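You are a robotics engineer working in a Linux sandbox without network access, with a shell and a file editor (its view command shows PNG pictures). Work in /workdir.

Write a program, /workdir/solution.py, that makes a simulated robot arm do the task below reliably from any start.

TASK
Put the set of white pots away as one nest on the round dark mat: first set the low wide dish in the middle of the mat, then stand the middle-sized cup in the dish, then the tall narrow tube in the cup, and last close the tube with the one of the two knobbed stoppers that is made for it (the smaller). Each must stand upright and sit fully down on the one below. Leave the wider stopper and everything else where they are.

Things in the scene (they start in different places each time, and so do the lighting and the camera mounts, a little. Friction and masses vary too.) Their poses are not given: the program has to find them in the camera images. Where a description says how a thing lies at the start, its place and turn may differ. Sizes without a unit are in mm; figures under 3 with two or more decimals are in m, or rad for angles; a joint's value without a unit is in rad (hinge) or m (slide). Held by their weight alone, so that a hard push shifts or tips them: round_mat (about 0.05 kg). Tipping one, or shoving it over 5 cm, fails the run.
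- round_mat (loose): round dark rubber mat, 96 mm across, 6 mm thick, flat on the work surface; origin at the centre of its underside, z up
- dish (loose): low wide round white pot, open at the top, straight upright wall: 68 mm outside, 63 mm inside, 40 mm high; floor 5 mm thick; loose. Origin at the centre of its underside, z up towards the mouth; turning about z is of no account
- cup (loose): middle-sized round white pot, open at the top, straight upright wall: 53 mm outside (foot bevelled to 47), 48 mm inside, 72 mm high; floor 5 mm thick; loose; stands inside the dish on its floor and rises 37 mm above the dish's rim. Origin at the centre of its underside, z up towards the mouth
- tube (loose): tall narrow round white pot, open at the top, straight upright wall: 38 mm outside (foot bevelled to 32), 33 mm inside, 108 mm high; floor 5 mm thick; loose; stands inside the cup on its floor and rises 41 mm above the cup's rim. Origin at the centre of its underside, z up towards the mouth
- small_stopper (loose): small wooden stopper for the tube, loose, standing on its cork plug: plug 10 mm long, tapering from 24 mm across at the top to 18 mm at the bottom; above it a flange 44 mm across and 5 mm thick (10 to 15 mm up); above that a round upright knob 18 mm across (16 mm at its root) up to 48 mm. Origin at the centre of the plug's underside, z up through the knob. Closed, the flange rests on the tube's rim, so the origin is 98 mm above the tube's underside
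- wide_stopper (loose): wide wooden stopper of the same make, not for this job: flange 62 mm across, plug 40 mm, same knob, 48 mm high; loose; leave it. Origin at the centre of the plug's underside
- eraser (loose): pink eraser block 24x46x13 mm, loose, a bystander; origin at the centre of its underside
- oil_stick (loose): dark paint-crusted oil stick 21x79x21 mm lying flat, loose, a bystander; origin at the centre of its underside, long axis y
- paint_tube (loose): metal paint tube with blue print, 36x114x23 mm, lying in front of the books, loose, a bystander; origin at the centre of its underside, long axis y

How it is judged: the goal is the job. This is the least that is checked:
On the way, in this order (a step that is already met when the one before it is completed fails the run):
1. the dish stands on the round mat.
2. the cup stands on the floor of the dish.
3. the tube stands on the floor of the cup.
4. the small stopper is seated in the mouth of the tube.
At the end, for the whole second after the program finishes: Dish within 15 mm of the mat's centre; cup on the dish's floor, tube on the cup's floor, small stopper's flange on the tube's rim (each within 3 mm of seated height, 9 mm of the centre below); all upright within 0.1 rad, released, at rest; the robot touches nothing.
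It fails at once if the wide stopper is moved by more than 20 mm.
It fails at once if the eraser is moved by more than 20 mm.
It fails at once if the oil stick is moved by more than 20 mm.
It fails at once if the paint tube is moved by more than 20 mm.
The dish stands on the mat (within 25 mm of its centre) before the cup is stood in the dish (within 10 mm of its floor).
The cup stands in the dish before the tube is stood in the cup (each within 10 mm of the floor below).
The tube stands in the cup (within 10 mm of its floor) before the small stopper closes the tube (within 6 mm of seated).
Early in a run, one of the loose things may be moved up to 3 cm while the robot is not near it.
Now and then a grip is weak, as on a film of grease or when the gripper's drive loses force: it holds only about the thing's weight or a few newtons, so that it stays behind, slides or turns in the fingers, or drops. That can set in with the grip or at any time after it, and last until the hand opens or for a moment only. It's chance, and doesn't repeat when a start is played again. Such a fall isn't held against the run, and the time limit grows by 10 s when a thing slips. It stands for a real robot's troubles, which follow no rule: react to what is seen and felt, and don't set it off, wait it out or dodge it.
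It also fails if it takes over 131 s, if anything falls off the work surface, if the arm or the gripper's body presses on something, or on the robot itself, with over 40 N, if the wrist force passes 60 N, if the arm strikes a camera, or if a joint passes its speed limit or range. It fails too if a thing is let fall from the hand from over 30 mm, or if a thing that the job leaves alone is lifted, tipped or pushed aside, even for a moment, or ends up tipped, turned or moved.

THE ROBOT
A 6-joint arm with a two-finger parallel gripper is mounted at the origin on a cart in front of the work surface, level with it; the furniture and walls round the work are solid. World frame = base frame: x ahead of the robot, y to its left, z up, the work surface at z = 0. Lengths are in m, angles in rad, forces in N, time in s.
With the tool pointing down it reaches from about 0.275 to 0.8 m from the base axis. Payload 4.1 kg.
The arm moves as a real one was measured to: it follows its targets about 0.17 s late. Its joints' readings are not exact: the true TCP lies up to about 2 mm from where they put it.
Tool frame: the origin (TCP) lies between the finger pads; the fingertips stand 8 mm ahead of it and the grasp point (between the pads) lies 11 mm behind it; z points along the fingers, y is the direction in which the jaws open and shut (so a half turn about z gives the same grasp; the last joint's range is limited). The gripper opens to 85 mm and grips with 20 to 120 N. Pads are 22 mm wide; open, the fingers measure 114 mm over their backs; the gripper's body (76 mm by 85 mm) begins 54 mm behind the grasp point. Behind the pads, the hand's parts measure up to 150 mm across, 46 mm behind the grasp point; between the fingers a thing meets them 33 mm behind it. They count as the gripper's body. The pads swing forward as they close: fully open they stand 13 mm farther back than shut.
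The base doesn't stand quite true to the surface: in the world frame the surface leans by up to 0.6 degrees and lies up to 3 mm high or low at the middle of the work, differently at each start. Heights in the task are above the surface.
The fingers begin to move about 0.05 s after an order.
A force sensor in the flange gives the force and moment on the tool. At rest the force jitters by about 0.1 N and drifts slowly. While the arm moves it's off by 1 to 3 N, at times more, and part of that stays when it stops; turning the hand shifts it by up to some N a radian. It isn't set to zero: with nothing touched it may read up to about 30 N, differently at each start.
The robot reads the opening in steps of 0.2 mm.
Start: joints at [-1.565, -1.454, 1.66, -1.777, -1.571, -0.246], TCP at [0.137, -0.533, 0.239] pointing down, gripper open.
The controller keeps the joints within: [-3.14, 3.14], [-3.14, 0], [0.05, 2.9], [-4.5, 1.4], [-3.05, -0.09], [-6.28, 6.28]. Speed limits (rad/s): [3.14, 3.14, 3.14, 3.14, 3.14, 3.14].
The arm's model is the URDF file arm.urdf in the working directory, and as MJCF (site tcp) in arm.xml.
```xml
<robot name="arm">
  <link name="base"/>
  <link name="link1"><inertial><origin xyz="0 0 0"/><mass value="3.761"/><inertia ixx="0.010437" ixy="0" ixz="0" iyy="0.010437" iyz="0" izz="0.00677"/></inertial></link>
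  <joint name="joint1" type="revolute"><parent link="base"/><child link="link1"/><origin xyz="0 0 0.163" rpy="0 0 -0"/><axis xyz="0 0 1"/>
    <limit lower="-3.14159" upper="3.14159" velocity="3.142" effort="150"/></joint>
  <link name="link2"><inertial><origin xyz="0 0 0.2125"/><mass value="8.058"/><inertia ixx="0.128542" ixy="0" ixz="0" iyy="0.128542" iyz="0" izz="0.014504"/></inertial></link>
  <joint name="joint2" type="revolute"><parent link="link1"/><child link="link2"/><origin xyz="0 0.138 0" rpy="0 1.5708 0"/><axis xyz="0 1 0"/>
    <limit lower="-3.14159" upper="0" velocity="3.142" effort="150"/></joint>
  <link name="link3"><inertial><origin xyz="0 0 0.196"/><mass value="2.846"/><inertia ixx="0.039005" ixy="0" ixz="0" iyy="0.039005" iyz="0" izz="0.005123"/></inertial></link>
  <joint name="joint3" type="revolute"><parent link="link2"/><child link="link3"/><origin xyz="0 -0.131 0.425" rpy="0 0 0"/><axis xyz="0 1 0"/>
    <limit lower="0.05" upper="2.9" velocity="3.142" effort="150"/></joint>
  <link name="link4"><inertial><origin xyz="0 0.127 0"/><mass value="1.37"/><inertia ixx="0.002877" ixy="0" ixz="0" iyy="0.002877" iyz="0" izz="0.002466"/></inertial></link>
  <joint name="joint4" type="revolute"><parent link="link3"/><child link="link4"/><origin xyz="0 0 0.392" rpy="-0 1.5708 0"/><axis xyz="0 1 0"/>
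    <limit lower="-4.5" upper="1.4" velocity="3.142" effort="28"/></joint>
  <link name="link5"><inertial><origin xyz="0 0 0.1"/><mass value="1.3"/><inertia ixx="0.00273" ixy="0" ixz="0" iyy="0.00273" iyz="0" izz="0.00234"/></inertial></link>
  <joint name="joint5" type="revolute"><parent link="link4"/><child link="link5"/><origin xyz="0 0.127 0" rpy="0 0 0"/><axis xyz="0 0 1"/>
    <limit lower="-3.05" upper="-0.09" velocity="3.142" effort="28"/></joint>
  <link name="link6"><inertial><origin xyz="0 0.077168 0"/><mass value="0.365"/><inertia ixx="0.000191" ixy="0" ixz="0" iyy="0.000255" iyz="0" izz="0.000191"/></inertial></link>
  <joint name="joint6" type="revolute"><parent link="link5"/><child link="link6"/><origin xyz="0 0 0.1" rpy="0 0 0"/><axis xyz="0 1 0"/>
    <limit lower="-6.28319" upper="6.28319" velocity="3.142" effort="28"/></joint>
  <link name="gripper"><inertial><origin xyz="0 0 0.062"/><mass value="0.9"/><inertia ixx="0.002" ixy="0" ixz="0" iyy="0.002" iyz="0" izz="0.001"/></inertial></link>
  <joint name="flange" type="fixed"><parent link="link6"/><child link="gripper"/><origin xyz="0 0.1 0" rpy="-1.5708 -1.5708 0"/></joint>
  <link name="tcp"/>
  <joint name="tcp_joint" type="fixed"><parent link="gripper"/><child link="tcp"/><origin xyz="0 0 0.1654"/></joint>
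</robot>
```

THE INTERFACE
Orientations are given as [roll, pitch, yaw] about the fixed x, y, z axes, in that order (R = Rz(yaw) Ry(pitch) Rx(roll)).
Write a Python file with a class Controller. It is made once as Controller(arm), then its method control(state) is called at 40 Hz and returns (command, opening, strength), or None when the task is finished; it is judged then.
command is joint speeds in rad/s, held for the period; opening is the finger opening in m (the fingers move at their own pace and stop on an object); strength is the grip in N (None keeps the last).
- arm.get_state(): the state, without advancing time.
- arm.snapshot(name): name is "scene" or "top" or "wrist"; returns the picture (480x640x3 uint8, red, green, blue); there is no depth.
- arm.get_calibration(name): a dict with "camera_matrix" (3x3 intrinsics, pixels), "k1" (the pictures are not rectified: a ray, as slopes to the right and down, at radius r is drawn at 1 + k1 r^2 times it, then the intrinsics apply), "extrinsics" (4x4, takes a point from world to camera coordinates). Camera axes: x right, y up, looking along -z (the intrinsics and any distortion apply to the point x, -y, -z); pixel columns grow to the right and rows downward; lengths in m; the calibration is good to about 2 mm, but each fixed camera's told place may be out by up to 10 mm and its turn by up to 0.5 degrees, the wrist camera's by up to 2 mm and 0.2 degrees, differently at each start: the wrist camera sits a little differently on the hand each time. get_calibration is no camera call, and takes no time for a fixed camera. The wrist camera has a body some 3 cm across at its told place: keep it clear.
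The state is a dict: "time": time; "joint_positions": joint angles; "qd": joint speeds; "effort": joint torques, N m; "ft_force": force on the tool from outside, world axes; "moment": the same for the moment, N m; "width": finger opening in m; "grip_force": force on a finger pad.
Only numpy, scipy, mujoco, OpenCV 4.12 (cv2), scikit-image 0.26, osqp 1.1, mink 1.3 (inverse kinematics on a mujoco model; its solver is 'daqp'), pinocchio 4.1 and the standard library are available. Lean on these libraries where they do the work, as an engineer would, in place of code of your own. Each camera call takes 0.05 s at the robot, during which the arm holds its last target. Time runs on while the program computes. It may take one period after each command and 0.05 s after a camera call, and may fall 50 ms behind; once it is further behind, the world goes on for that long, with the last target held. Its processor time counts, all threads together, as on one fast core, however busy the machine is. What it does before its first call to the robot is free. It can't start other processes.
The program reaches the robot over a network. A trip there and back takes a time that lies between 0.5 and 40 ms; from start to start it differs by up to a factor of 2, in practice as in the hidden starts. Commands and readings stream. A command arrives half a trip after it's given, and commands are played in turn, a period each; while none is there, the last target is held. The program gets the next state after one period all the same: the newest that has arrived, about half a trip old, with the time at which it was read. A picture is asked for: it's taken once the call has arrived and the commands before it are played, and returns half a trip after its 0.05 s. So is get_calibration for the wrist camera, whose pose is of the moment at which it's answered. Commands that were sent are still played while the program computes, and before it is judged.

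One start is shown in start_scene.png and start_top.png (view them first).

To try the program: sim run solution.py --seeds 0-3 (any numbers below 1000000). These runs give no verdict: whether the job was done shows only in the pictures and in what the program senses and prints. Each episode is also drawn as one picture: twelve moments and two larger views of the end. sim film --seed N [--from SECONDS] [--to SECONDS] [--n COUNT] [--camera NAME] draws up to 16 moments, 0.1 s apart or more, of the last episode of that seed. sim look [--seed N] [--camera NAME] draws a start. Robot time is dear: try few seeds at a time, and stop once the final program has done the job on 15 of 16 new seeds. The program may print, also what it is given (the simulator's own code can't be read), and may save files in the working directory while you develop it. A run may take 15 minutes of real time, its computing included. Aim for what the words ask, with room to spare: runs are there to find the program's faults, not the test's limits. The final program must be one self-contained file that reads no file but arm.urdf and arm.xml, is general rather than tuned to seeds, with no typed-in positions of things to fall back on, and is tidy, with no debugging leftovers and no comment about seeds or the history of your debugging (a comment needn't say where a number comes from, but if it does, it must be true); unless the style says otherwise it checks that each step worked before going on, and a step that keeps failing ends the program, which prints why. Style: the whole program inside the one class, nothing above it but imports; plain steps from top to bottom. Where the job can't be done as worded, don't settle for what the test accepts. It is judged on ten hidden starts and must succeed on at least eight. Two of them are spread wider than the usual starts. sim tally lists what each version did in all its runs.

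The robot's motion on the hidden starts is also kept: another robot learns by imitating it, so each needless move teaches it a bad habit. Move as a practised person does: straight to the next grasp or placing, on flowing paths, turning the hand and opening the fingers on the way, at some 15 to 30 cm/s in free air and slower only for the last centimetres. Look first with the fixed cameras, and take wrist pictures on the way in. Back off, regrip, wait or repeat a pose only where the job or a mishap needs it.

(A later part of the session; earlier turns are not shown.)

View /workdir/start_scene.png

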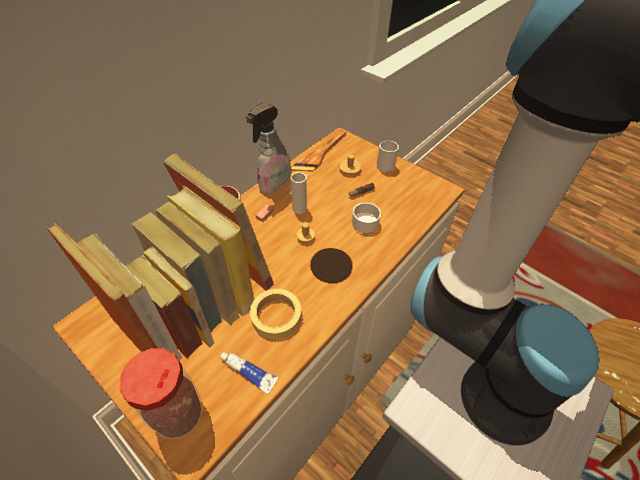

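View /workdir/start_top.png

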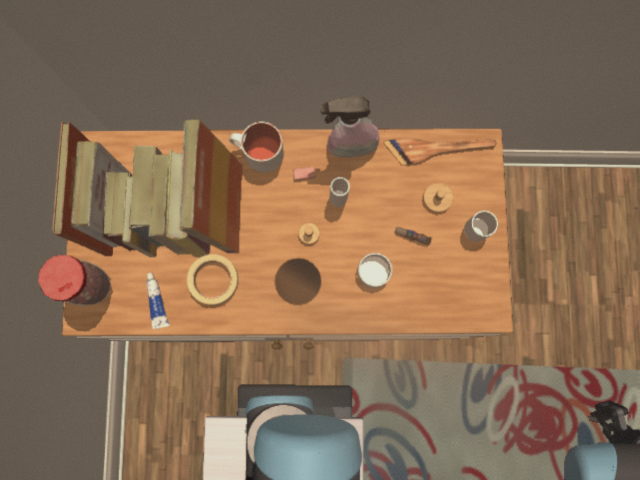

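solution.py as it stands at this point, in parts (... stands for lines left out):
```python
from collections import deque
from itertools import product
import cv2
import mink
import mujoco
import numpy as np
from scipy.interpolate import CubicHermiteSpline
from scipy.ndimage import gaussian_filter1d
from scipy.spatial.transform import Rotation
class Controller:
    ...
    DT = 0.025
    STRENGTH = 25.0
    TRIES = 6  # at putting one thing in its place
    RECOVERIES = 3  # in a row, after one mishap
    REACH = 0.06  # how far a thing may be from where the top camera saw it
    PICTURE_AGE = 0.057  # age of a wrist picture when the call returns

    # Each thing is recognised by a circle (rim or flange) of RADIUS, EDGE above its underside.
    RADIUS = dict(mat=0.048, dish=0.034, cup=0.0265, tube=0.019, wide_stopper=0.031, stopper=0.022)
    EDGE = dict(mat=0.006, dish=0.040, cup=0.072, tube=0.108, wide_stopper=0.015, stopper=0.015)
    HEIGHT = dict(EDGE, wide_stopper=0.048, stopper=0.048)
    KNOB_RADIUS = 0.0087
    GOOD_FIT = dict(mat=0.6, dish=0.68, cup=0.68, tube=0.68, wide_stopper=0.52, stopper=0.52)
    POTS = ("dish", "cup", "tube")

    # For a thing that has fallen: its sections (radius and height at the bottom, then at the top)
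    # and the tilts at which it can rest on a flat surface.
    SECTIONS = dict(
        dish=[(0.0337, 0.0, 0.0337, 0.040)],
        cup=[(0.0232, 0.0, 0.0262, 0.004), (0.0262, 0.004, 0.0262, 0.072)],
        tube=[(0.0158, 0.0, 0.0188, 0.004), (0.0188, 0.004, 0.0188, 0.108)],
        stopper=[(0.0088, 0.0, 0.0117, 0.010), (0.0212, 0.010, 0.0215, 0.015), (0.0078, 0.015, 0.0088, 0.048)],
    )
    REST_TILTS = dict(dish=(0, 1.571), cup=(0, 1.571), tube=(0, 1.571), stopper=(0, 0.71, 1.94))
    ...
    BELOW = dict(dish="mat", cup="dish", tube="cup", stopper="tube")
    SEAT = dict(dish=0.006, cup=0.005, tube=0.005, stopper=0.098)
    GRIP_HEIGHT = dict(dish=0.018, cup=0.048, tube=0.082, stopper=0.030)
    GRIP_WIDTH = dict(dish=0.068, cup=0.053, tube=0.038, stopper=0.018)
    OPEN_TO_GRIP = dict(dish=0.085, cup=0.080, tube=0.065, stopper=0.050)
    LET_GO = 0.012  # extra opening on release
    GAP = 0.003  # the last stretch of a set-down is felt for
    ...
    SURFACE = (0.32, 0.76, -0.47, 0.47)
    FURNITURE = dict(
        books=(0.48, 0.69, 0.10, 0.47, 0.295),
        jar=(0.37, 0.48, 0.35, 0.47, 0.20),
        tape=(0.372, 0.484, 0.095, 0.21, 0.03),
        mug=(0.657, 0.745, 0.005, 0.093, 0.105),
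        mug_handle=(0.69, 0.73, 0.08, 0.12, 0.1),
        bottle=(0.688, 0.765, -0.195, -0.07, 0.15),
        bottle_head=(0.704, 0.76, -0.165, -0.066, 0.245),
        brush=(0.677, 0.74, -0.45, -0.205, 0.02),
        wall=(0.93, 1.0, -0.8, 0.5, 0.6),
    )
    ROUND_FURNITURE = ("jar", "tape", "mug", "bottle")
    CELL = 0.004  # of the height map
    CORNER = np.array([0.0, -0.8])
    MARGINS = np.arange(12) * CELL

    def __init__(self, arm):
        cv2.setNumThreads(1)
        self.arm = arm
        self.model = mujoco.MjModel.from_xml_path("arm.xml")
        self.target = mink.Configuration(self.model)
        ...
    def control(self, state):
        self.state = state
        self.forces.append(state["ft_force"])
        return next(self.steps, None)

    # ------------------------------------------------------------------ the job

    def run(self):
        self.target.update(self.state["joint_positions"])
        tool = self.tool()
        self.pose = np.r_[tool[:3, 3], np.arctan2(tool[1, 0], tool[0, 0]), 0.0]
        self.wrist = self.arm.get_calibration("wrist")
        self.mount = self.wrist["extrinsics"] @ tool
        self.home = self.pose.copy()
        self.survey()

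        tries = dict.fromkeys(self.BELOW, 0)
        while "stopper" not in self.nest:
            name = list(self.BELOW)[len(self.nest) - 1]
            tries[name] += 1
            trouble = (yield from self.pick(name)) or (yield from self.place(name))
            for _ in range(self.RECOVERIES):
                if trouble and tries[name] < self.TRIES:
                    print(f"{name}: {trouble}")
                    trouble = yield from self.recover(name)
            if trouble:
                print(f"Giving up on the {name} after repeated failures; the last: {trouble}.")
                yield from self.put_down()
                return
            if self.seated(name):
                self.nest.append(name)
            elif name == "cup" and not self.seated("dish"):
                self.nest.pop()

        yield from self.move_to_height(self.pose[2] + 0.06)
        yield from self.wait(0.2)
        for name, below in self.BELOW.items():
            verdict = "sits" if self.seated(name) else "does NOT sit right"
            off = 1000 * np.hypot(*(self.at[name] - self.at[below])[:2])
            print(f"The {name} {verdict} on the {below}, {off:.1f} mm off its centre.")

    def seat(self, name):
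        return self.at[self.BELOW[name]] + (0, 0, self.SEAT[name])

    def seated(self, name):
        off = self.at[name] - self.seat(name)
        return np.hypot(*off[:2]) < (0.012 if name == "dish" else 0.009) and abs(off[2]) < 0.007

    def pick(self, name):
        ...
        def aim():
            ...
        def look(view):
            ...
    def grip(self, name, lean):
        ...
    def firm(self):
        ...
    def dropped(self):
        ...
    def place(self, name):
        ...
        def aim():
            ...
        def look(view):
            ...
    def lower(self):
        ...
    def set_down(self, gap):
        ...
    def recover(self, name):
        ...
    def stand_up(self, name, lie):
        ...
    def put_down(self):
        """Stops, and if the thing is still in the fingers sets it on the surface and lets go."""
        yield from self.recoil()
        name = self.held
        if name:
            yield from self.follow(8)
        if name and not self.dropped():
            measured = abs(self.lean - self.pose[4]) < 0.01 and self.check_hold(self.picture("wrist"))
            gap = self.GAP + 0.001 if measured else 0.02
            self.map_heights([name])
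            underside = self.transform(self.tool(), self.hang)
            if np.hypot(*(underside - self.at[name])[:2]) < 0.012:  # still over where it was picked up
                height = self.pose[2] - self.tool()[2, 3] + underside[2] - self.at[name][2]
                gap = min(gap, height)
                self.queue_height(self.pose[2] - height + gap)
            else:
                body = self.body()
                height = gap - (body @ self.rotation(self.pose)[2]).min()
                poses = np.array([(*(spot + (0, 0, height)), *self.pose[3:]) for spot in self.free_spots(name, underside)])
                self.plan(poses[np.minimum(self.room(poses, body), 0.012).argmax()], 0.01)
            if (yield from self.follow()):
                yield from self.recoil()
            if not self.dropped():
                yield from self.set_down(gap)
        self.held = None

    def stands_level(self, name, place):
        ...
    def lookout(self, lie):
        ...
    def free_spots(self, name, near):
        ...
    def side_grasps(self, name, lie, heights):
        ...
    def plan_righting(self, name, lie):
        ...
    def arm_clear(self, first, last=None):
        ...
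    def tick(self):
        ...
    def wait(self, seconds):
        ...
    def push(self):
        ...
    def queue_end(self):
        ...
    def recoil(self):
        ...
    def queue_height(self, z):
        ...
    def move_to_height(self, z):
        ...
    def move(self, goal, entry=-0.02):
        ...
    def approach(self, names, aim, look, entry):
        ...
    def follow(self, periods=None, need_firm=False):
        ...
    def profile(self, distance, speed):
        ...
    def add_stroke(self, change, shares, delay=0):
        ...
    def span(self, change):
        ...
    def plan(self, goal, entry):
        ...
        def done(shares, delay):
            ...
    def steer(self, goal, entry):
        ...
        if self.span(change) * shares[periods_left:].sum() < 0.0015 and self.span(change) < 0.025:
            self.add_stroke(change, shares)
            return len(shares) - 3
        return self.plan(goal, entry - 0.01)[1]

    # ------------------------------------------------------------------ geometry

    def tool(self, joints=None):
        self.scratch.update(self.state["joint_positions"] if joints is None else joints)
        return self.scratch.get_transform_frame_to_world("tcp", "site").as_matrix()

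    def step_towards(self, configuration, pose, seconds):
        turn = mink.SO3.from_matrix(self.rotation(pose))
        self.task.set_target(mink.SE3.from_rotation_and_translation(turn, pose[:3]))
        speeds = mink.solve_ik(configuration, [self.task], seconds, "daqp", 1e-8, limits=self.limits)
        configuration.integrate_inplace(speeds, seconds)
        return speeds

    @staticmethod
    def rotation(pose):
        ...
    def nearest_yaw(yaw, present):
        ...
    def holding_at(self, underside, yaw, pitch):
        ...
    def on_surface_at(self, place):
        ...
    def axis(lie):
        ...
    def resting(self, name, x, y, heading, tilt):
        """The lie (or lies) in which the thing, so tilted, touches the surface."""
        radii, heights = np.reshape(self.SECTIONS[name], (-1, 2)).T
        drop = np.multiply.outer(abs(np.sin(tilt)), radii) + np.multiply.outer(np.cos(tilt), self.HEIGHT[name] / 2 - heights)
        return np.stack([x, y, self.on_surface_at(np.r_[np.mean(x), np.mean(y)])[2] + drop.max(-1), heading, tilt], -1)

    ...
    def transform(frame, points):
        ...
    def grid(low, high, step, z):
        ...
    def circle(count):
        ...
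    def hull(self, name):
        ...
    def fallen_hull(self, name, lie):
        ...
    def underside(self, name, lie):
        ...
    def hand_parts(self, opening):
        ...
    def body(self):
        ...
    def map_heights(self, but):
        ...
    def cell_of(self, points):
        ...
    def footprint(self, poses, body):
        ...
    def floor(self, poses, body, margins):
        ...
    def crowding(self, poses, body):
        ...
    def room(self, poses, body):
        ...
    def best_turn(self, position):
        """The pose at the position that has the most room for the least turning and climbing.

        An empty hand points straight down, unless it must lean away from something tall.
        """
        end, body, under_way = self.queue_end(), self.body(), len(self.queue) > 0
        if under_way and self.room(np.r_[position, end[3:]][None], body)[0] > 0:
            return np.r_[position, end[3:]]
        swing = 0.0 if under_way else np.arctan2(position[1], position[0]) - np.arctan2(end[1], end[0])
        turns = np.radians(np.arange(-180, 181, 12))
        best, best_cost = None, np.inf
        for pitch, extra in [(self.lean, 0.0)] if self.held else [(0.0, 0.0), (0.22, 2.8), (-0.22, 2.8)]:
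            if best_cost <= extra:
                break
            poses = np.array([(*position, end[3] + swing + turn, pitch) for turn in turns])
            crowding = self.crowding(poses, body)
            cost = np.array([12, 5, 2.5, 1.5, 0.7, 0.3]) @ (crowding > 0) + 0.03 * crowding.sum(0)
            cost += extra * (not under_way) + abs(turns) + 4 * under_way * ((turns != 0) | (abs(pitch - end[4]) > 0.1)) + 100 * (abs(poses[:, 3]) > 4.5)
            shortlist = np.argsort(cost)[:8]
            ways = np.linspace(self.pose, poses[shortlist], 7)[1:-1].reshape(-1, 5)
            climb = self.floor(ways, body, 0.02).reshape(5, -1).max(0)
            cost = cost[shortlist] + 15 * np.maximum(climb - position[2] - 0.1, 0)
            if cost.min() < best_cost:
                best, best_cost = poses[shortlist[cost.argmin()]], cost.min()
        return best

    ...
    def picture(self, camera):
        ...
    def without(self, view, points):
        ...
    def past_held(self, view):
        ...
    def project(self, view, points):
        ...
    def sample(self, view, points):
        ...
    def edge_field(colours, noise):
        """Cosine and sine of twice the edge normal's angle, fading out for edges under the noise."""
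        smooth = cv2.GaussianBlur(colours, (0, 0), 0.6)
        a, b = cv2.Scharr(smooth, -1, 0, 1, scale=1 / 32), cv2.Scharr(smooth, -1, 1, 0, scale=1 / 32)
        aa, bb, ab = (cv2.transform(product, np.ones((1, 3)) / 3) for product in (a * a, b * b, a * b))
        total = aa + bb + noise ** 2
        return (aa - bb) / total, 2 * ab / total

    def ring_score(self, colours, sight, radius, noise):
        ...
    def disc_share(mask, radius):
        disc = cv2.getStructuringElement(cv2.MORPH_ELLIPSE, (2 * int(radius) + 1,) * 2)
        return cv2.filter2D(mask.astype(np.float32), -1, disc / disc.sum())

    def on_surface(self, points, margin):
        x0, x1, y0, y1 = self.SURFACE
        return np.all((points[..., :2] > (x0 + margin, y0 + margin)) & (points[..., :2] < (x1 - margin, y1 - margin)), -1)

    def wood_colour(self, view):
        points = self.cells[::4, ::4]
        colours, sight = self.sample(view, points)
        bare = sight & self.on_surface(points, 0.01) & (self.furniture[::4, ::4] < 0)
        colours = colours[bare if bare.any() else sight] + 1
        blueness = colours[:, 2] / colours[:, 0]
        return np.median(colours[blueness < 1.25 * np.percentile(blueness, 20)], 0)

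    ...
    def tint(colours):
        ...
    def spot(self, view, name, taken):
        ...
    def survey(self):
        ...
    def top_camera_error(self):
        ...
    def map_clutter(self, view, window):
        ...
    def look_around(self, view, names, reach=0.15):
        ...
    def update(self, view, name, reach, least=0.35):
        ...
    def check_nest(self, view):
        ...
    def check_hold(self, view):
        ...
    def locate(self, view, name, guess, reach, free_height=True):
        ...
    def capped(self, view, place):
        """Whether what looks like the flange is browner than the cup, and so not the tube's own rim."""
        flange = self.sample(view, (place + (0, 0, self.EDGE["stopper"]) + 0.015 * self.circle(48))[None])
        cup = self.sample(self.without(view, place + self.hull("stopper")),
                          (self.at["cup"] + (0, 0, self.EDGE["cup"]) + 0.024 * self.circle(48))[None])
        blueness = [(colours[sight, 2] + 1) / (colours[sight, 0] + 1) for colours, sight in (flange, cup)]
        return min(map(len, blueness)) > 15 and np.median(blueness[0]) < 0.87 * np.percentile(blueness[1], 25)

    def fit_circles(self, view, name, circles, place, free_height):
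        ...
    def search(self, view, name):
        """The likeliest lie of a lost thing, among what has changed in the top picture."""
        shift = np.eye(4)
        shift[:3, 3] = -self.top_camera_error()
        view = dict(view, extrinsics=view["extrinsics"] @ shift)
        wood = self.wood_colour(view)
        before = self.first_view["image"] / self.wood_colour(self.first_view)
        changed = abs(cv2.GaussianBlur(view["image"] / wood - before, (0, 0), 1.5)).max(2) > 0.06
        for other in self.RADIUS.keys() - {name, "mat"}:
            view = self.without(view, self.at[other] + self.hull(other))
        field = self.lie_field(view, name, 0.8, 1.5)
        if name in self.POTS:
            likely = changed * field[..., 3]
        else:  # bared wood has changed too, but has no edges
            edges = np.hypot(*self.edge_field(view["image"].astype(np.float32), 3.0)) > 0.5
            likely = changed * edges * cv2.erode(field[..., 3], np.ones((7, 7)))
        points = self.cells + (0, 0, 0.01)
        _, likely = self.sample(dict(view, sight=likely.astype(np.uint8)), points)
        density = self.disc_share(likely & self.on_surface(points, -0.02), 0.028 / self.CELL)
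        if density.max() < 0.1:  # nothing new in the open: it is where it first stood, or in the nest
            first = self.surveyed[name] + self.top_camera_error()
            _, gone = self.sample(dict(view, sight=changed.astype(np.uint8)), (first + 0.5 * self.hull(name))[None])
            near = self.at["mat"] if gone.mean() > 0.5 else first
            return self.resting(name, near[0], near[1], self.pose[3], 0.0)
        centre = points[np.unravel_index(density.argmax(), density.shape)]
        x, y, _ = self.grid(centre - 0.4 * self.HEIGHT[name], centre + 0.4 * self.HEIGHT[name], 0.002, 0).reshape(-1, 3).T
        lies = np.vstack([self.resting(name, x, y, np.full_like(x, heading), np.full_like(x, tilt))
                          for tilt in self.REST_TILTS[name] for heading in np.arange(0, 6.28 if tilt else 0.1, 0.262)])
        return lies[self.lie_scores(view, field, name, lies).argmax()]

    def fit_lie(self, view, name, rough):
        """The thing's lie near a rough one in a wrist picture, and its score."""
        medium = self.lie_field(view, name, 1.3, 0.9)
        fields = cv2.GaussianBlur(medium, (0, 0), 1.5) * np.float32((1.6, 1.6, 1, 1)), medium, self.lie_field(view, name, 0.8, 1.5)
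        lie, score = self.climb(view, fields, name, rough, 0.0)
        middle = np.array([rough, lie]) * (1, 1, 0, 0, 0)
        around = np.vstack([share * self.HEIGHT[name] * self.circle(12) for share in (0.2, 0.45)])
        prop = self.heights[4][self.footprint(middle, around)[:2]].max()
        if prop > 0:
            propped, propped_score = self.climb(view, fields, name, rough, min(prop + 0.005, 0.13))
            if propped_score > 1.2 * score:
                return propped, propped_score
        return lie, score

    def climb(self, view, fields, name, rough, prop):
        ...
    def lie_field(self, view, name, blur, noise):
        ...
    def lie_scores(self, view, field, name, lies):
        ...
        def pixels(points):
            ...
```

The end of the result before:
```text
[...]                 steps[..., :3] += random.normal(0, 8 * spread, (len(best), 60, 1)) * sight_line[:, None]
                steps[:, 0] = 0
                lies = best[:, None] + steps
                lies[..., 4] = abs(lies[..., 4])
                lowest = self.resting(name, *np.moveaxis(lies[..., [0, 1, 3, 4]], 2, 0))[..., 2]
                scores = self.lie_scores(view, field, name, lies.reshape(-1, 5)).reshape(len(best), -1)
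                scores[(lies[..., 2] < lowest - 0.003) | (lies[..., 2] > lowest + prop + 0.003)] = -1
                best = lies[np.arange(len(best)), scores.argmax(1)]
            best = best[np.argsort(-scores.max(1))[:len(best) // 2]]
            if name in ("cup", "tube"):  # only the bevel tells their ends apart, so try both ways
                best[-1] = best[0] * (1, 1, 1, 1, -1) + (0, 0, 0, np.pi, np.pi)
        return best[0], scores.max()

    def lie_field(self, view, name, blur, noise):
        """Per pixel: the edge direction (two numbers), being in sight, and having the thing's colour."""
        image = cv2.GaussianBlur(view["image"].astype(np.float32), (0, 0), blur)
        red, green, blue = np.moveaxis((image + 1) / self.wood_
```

```bash
cd /workdir && sed -n 305,322p solution.py; echo ......; sed -n 1088,1200p solution.py; cat ed.py; cat wrap.py; awk 'length>120{print NR": "length}' solution.py
```

```bash
cd /workdir && sim tally | tail -40; ls
```

```text
            if trouble:
                print(f"{name}: {trouble} while standing it up")
                yield from self.put_down()
            else:
                lie = wanted
                yield from self.set_down(0.007)
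            self.opening = max(self.opening, self.GRIP_WIDTH[name] + self.LET_GO)
            yield from self.move_to_height(self.pose[2] + 0.06)
            self.opening = self.OPEN_TO_GRIP[name]
            if upright and not trouble:
                return None
        return "cannot be stood up"

    def put_down(self):
        """Stops, and if the thing is still in the fingers sets it on the surface and lets go."""
        yield from self.recoil()
        name = self.held
        if name:
......
        image = cv2.GaussianBlur(view["image"].astype(np.float32), (0, 0), blur)
        red, green, blue = np.moveaxis((image + 1) / self.wood_colour(view), 2, 0)
        colour = (blue > 1.35 * red) & (blue > 0.5) if name in self.POTS else (green > 0.88 * red) & (blue < 1.6 * red)
        strength = np.sum(cv2.Scharr(image, -1, 0, 1) ** 2 + cv2.Scharr(image, -1, 1, 0) ** 2, 2) + 1
        crest = strength / cv2.dilate(strength, np.ones((2 * round(1.3 * blur + 0.6) + 1,) * 2))
        cos, sin = self.edge_field(image, noise)
        return (np.dstack([crest * cos, crest * sin, view["sight"], colour]) * view["sight"][..., None]).astype(np.float32)

    def lie_scores(self, view, field, name, lies):
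        """How well the thing's visible edges and its colour match the picture, for each lie."""
        if len(lies) > 2000:
            return np.concatenate([self.lie_scores(view, field, name, part) for part in np.array_split(lies, 8)])

        # Edge points as: radius, height, angle from the side facing the camera,
        # the way the end face looks (0 for the outline of a side) and length.
        edges, ends = [], {}
        for r0, z0, r1, z1 in self.SECTIONS[name]:
            count = int((z1 - z0) / 0.01) + 1
            edges += [(r0 + (r1 - r0) * t, z0 + (z1 - z0) * t, angle, 0, (z1 - z0) / count)
                      for t in (np.arange(count) + 0.5) / count for angle in (-1.5, 1.5) if r1 - r0 < 0.5 * (z1 - z0)]
            for r, z, face in ((r0, z0, -1), (r1, z1, 1)):
                if r >= ends.get(z, (0, 0))[0]:
                    ends[z] = r, face
        edges += [(r, z, angle, face, r * np.pi / 12) for z, (r, face) in ends.items()
                  for angle in (np.arange(24) + 0.5) * np.pi / 12]
        radius, height, angle, face, length = np.array(edges).T
        local = np.c_[radius * np.cos(angle), radius * np.sin(angle), height - self.HEIGHT[name] / 2]
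        along = np.c_[-np.sin(angle) * abs(face), np.cos(angle) * abs(face), 1 - abs(face)]

        axis = self.axis(lies)
        to_eye = np.linalg.inv(view["extrinsics"])[:3, 3] - lies[:, :3]
        eye_height = np.sum(to_eye * axis, 1, keepdims=True)
        front = to_eye - eye_height * axis
        eye_radius = np.linalg.norm(front, axis=1, keepdims=True)
        frames = np.stack([front / eye_radius, np.cross(axis, front / eye_radius), axis], 1)
        shows = (face * (eye_height - local[:, 2]) >= 0) | (local[:, 0] > 0)
        if name == "stopper":  # the flange hides what is behind it
            share = (0.0125 - height) / (eye_height - local[:, 2])
            behind = np.hypot(local[:, 0] + share * eye_radius, local[:, 1]) < self.RADIUS[name]
            shows &= ~((share > 0) & behind & (radius < 0.02))
        elif name != "dish":  # of a bevel's two edges, the upper one only shows as an outline
            bevel_shows = 0.8 * np.cos(angle) * eye_radius > 0.6 * (eye_height - local[:, 2]) + 0.8 * radius
            shows = np.where(height == 0, bevel_shows | (eye_height < local[:, 2]), shows)
            shows = np.where((face < 0) & (height > 0), bevel_shows != (local[:, 0] > 0), shows)

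        def pixels(points):
            return self.project(view, lies[:, None, :3] + points @ frames)

        at = pixels(local)
        right, down = np.moveaxis(pixels(local + 0.001 * along) - at, 2, 0)
        cos, sin, sight, _ = np.moveaxis(cv2.remap(field, at, None, cv2.INTER_LINEAR), 2, 0)
        size = np.hypot(right, down) + 1e-6
        match = (cos * (right ** 2 - down ** 2) - 2 * sin * right * down) / size ** 2
        weight = shows * length * size / size.max(1, keepdims=True) / length.sum()
        colour = cv2.remap(field, pixels(local[face == 0] * (0, 0.5, 0.9)), None, cv2.INTER_LINEAR)[..., 3].mean(1)
        return np.sum(weight * (match - 0.15 * sight), 1) * colour
s=open('solution.py').read()
def between(a,b,new):
    global s
    i=s.index(a); j=s.index(b,i) if b else len(s); s=s[:i]+new+s[j:]
def rep(a,b):
    global s
    assert s.count(a)==1,(s.count(a),a); s=s.replace(a,b)
def save(): open('solution.py','w').write(s)


import pickle as _pk, time as _tm, traceback as _tb
_Base = Controller
class _Arm:
    def __init__(s, arm, log): s.a, s.log, s.owner = arm, log, None
    def get_state(s): return s.a.get_state()
    def get_calibration(s, n):
        c = s.a.get_calibration(n); s.log['cal'].setdefault(n, c); return c
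    def snapshot(s, n):
        im = s.a.snapshot(n)
        s.log['pics'].append(dict(name=n, im=im if len(s.log['pics'])<62 else im[::8,::8].copy(), tick=len(s.log['ticks']), after=s.a.get_state())); return im
class Controller(_Base):
    def __init__(s, arm):
        s._log = dict(cal={}, pics=[], ticks=[], notes=[])
        np.set_printoptions(precision=4, suppress=True)
        super().__init__(_Arm(arm, s._log))
        s._f = f'data/r{_tm.time_ns()}.pkl'; print(s._f); s._out = open(s._f, 'wb'); s._n = [0, 0, 0]
    def control(s, st):
        t = _tm.process_time()
        try: r = super().control(st)
        except Exception: print(_tb.format_exc()); r = None
        L = s._log
        L['ticks'].append(dict(st, cmd=r, pose=np.array(s.pose), cpu=_tm.process_time() - t))
        _pk.dump((L['cal'] if len(L['pics']) > s._n[0] else {}, L['pics'][s._n[0]:], L['ticks'][s._n[1]:], L['notes'][s._n[2]:]), s._out); s._out.flush()
        s._n = [len(L['pics']), len(L['ticks']), len(L['notes'])]
        return r
    def locate(s, view, name, guess, reach, **k):
        r = super().locate(view, name, guess, reach, **k)
        s._log['notes'].append(dict(kind='locate', t=s.state['time'], pic=len(s._log['pics']) - 1, name=name, guess=guess, reach=reach, res=r, held=s.held, tool=view['tool'], ext=view['extrinsics'], hang=s.hang, sight=np.packbits(view['sight'])))
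        return r
    def plan(s, goal, entry):
        r = super().plan(goal, entry)
        s._log['notes'].append(dict(kind='plan', t=s.state['time'], start=s.pose, goal=goal, r=r, n=len(s.queue), room=s.room(goal[None], s.body()), top=s.pose[2] + np.cumsum(s.queue[:, 2]).max()))
        return r
    def _pack(s, view): return dict({k: v for k, v in view.items() if k not in ('image', 'sight')}, pic=len(s._log['pics']) - 1, sight=np.packbits(view['sight']))
    def _world(s): return dict(at=dict(s.at), stood=dict(s.stood), surveyed=dict(s.surveyed), pose=s.pose.copy(), clutter=s.clutter.copy(), opening=s.opening)
    def search(s, view, name):
        w = s._world(); r = super().search(view, name)
        s._log['notes'].append(dict(kind='search', t=s.state['time'], name=name, res=r, view=s._pack(view), world=w)); return r
    def fit_lie(s, view, name, rough):
        w = s._world(); r = super().fit_lie(view, name, rough)
        s._log['notes'].append(dict(kind='fit', t=s.state['time'], name=name, res=r, rough=rough, view=s._pack(view), world=w, q=s.target.q.copy())); return r
    def plan_righting(s, name, lie):
        r = super().plan_righting(name, lie)
        s._log['notes'].append(dict(kind='right', t=s.state['time'], name=name, res=r)); return r
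    def recover(s, name):
        print(f"   (t={s.state['time']:.2f})"); return (yield from super().recover(name))
336: 123
619: 125
735: 152
811: 122
1032: 122
1040: 131
1094: 123
```

```text
version 1, probe.py: 2 runs, on seeds 0-1; peak wrist force 0 N, highest fall 0 mm, largest shift of a thing to be left alone 0 mm
version 2, dev.py: 1 runs, on seeds 0; peak wrist force 28 N, highest fall 0 mm, largest shift of a thing to be left alone 0 mm
version 3, dev.py: 1 runs, on seeds 1; peak wrist force 78 N, highest fall 0 mm, largest shift of a thing to be left alone 0 mm
version 4, dev.py: 4 runs, on seeds 1-4; peak wrist force 57 N, highest fall 1 mm, largest shift of a thing to be left alone 0 mm
version 5, dev.py: 2 runs, on seeds 2-3; peak wrist force 19 N, highest fall 0 mm, largest shift of a thing to be left alone 0 mm
version 6, dev2.py: 2 runs, on seeds 5-6; peak wrist force 64 N, highest fall 3 mm, largest shift of a thing to be left alone 0 mm
version 7, dev2.py: 3 runs, on seeds 5-7; peak wrist force 15 N, highest fall 6 mm, largest shift of a thing to be left alone 0 mm
version 8, dev.py: 4 runs, on seeds 32,53,128,162; peak wrist force 17 N, highest fall 0 mm, largest shift of a thing to be left alone 0 mm
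version 9, dev2.py: 3 runs, on seeds 8-10; peak wrist force 16 N, highest fall 58 mm, largest shift of a thing to be left alone 13 mm
version 10, dev2.py: 3 runs, on seeds 8,11-12; peak wrist force 14 N, highest fall 860 mm, largest shift of a thing to be left alone 0 mm
version 11, dev2.py: 2 runs, on seeds 8,11; peak wrist force 16 N, highest fall 67 mm, largest shift of a thing to be left alone 0 mm
The program as it stands hasn't run.
a.png
a1.png
a2.png
arm.urdf
arm.xml
b.png
data
det.py
dev.py
dev2.py
dry.py
ed.py
fit.py
lie.py
looks
m.png
m2.png
mkcal.py
pics
probe.py
qual.py
reloc.py
rep.py
solution.py
start_scene.png
start_top.png
t.py
t2.py
td.py
topple.py
tumble.py
u.py
v1.py
v2.py
wrap.py
```

```bash
cd /workdir && cp solution.py v3.py && cat > e1.py <<'EOF'
from ed import *
rep('''                poses = np.array([(*(spot + (0, 0, height)), *self.pose[3:]) for spot in self.free_spots(name, underside)])
''','''                spots = self.free_spots(name, underside)
                poses = np.array([(*(spot + (0, 0, height)), *self.pose[3:]) for spot in spots])
''')
rep('''        drop = np.multiply.outer(abs(np.sin(tilt)), radii) + np.multiply.outer(np.cos(tilt), self.HEIGHT[name] / 2 - heights)
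''','''        below_middle = self.HEIGHT[name] / 2 - heights
        drop = np.multiply.outer(abs(np.sin(tilt)), radii) + np.multiply.outer(np.cos(tilt), below_middle)
''')
rep('''            cost += extra * (not under_way) + abs(turns) + 4 * under_way * ((turns != 0) | (abs(pitch - end[4]) > 0.1)) + 100 * (abs(poses[:, 3]) > 4.5)
''','''            cost += abs(turns) + 100 * (abs(poses[:, 3]) > 4.5)
            cost += 4 * ((turns != 0) | (abs(pitch - end[4]) > 0.1)) if under_way else extra
''')
rep('''        return np.all((points[..., :2] > (x0 + margin, y0 + margin)) & (points[..., :2] < (x1 - margin, y1 - margin)), -1)
''','''        return np.all((points[..., :2] - margin > (x0, y0)) & (points[..., :2] + margin < (x1, y1)), -1)
''')
rep('''        x, y, _ = self.grid(centre - 0.4 * self.HEIGHT[name], centre + 0.4 * self.HEIGHT[name], 0.002, 0).reshape(-1, 3).T
''','''        size = 0.4 * self.HEIGHT[name]
        x, y, _ = self.grid(centre - size, centre + size, 0.002, 0).reshape(-1, 3).T
''')
rep('''        medium = self.lie_field(view, name, 1.3, 0.9)
        fields = cv2.GaussianBlur(medium, (0, 0), 1.5) * np.float32((1.6, 1.6, 1, 1)), medium, self.lie_field(view, name, 0.8, 1.5)
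''','''        medium, sharp = self.lie_field(view, name, 1.3, 0.9), self.lie_field(view, name, 0.8, 1.5)
        fields = cv2.GaussianBlur(medium, (0, 0), 1.5) * np.float32((1.6, 1.6, 1, 1)), medium, sharp
''')
rep('''        return (np.dstack([crest * cos, crest * sin, view["sight"], colour]) * view["sight"][..., None]).astype(np.float32)
''','''        return np.float32(np.dstack([crest * cos, crest * sin, view["sight"], colour]) * view["sight"][..., None])
''')
rep('''(cv2.transform(product, np.ones((1, 3)) / 3) for product in (a * a, b * b, a * b))''','''(cv2.transform(term, np.ones((1, 3)) / 3) for term in (a * a, b * b, a * b))''')
rep('''    GOOD_FIT = dict(mat=0.6, dish=0.68, cup=0.68, tube=0.68, wide_stopper=0.52, stopper=0.52)
    POTS = ("dish", "cup", "tube")
''','''    POTS = ("dish", "cup", "tube")
    # The share of that circle which must run along edges in a wrist picture.
    GOOD_FIT = dict(mat=0.6, dish=0.68, cup=0.68, tube=0.68, wide_stopper=0.52, stopper=0.52)
''')
rep('''    CELL = 0.004  # of the height map
    CORNER = np.array([0.0, -0.8])
''','''
    # The height map: its cell size, its first corner and the margins by which its layers are widened.
    CELL = 0.004
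    CORNER = np.array([0.0, -0.8])
''')
rep('min(map(len, blueness)) > 15 and','min(map(len, blueness)) > 8 and')
rep('''    def run(self):
''','''    def run(self):
        """Surveys the scene, then builds the nest from the bottom up."""
''')
rep('''    def seat(self, name):
''','''    def seat(self, name):
        """Where the thing's underside belongs."""
''')
rep('''    def tool(self, joints=None):
''','''    def tool(self, joints=None):
        """The tool frame at these joint angles, or at the measured ones."""
''')
rep('''    def step_towards(self, configuration, pose, seconds):
''','''    def step_towards(self, configuration, pose, seconds):
        """Moves the configuration towards the pose and returns the joint speeds."""
''')
rep('''    def wood_colour(self, view):
''','''    def wood_colour(self, view):
        """The colour of the bare surface in this picture's light."""
''')
save()
EOF
python e1.py && awk 'length>120{print NR": "length}' solution.py; python -m pyflakes solution.py 2>&1 | head; python -c "import ast;ast.parse(open('solution.py').read())"; sim run solution.py --seeds 1000-1003
```

```text
seed 1000: ran (27.52 s, 0.26 s of it while the program computed)
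  peaks (forces smoothed over 0.04 s; joint_speed as a share of its limit): {'wrist_N': 9.39, 'joint_speed': 0.29}
  printed:
    The dish sits on the mat, 0.4 mm off its centre.
    The cup sits on the dish, 0.6 mm off its centre.
    The tube sits on the cup, 0.5 mm off its centre.
    The stopper sits on the tube, 0.7 mm off its centre.
seed 1001: ran (24.99 s, 0.25 s of it while the program computed)
  peaks (forces smoothed over 0.04 s; joint_speed as a share of its limit): {'wrist_N': 14.33, 'joint_speed': 0.2}
  printed:
    The dish sits on the mat, 0.3 mm off its centre.
    The cup sits on the dish, 0.4 mm off its centre.
    The tube sits on the cup, 0.3 mm off its centre.
    The stopper sits on the tube, 0.1 mm off its centre.
seed 1002: ran (28.84 s, 0.25 s of it while the program computed)
  peaks (forces smoothed over 0.04 s; joint_speed as a share of its limit): {'wrist_N': 16.67, 'joint_speed': 0.49}
  printed:
    cup: the grip went slack
    The dish sits on the mat, 0.1 mm off its centre.
    The cup sits on the dish, 0.6 mm off its centre.
    The tube sits on the cup, 0.3 mm off its centre.
    The stopper sits on the tube, 0.5 mm off its centre.
seed 1003: ran (26.88 s, 0.31 s of it while the program computed)
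  peaks (forces smoothed over 0.04 s; joint_speed as a share of its limit): {'wrist_N': 14.52, 'joint_speed': 0.36}
  printed:
    The dish sits on the mat, 0.3 mm off its centre.
    The cup sits on the dish, 0.6 mm off its centre.
    The tube sits on the cup, 0.4 mm off its centre.
    The stopper sits on the tube, 0.1 mm off its centre.
seed 1000 drawn, picture: /workdir/pics/film_31_1000.png
seed 1001 drawn, picture: /workdir/pics/film_31_1001.png
seed 1002 drawn, picture: /workdir/pics/film_31_1002.png
seed 1003 drawn, picture: /workdir/pics/film_31_1003.png
4 run
```

View /workdir/pics/film_31_1002.png

```bash
cd /workdir && cat > ends.py <<'EOF'
import sys,glob,cv2,numpy as np
ims=[]
for s in sys.argv[1:]:
    f=max(glob.glob(f'pics/film_*_{s}.png'),key=lambda f:int(f.split('_')[1]))
    im=cv2.imread(f)[675:].copy(); cv2.putText(im,s,(10,50),0,1,(0,255,255),2); ims.append(im)
cv2.imwrite('a.png',np.vstack(ims)); print(ims[0].shape)
EOF
python ends.py 1000 1001 1003
```

View /workdir/a.png

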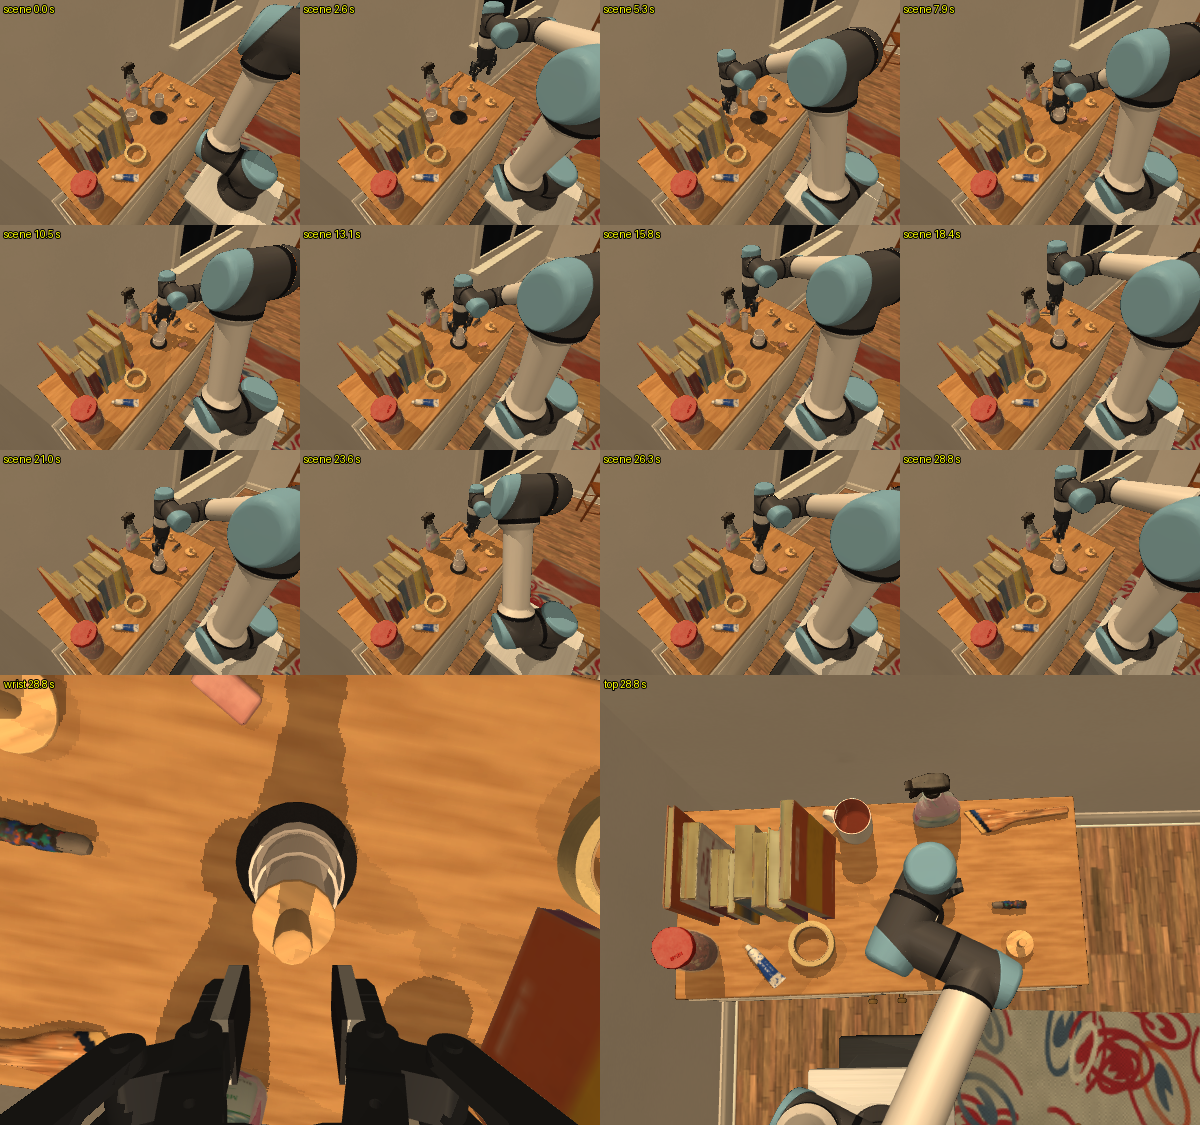

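```text
(450, 1200, 3)
```

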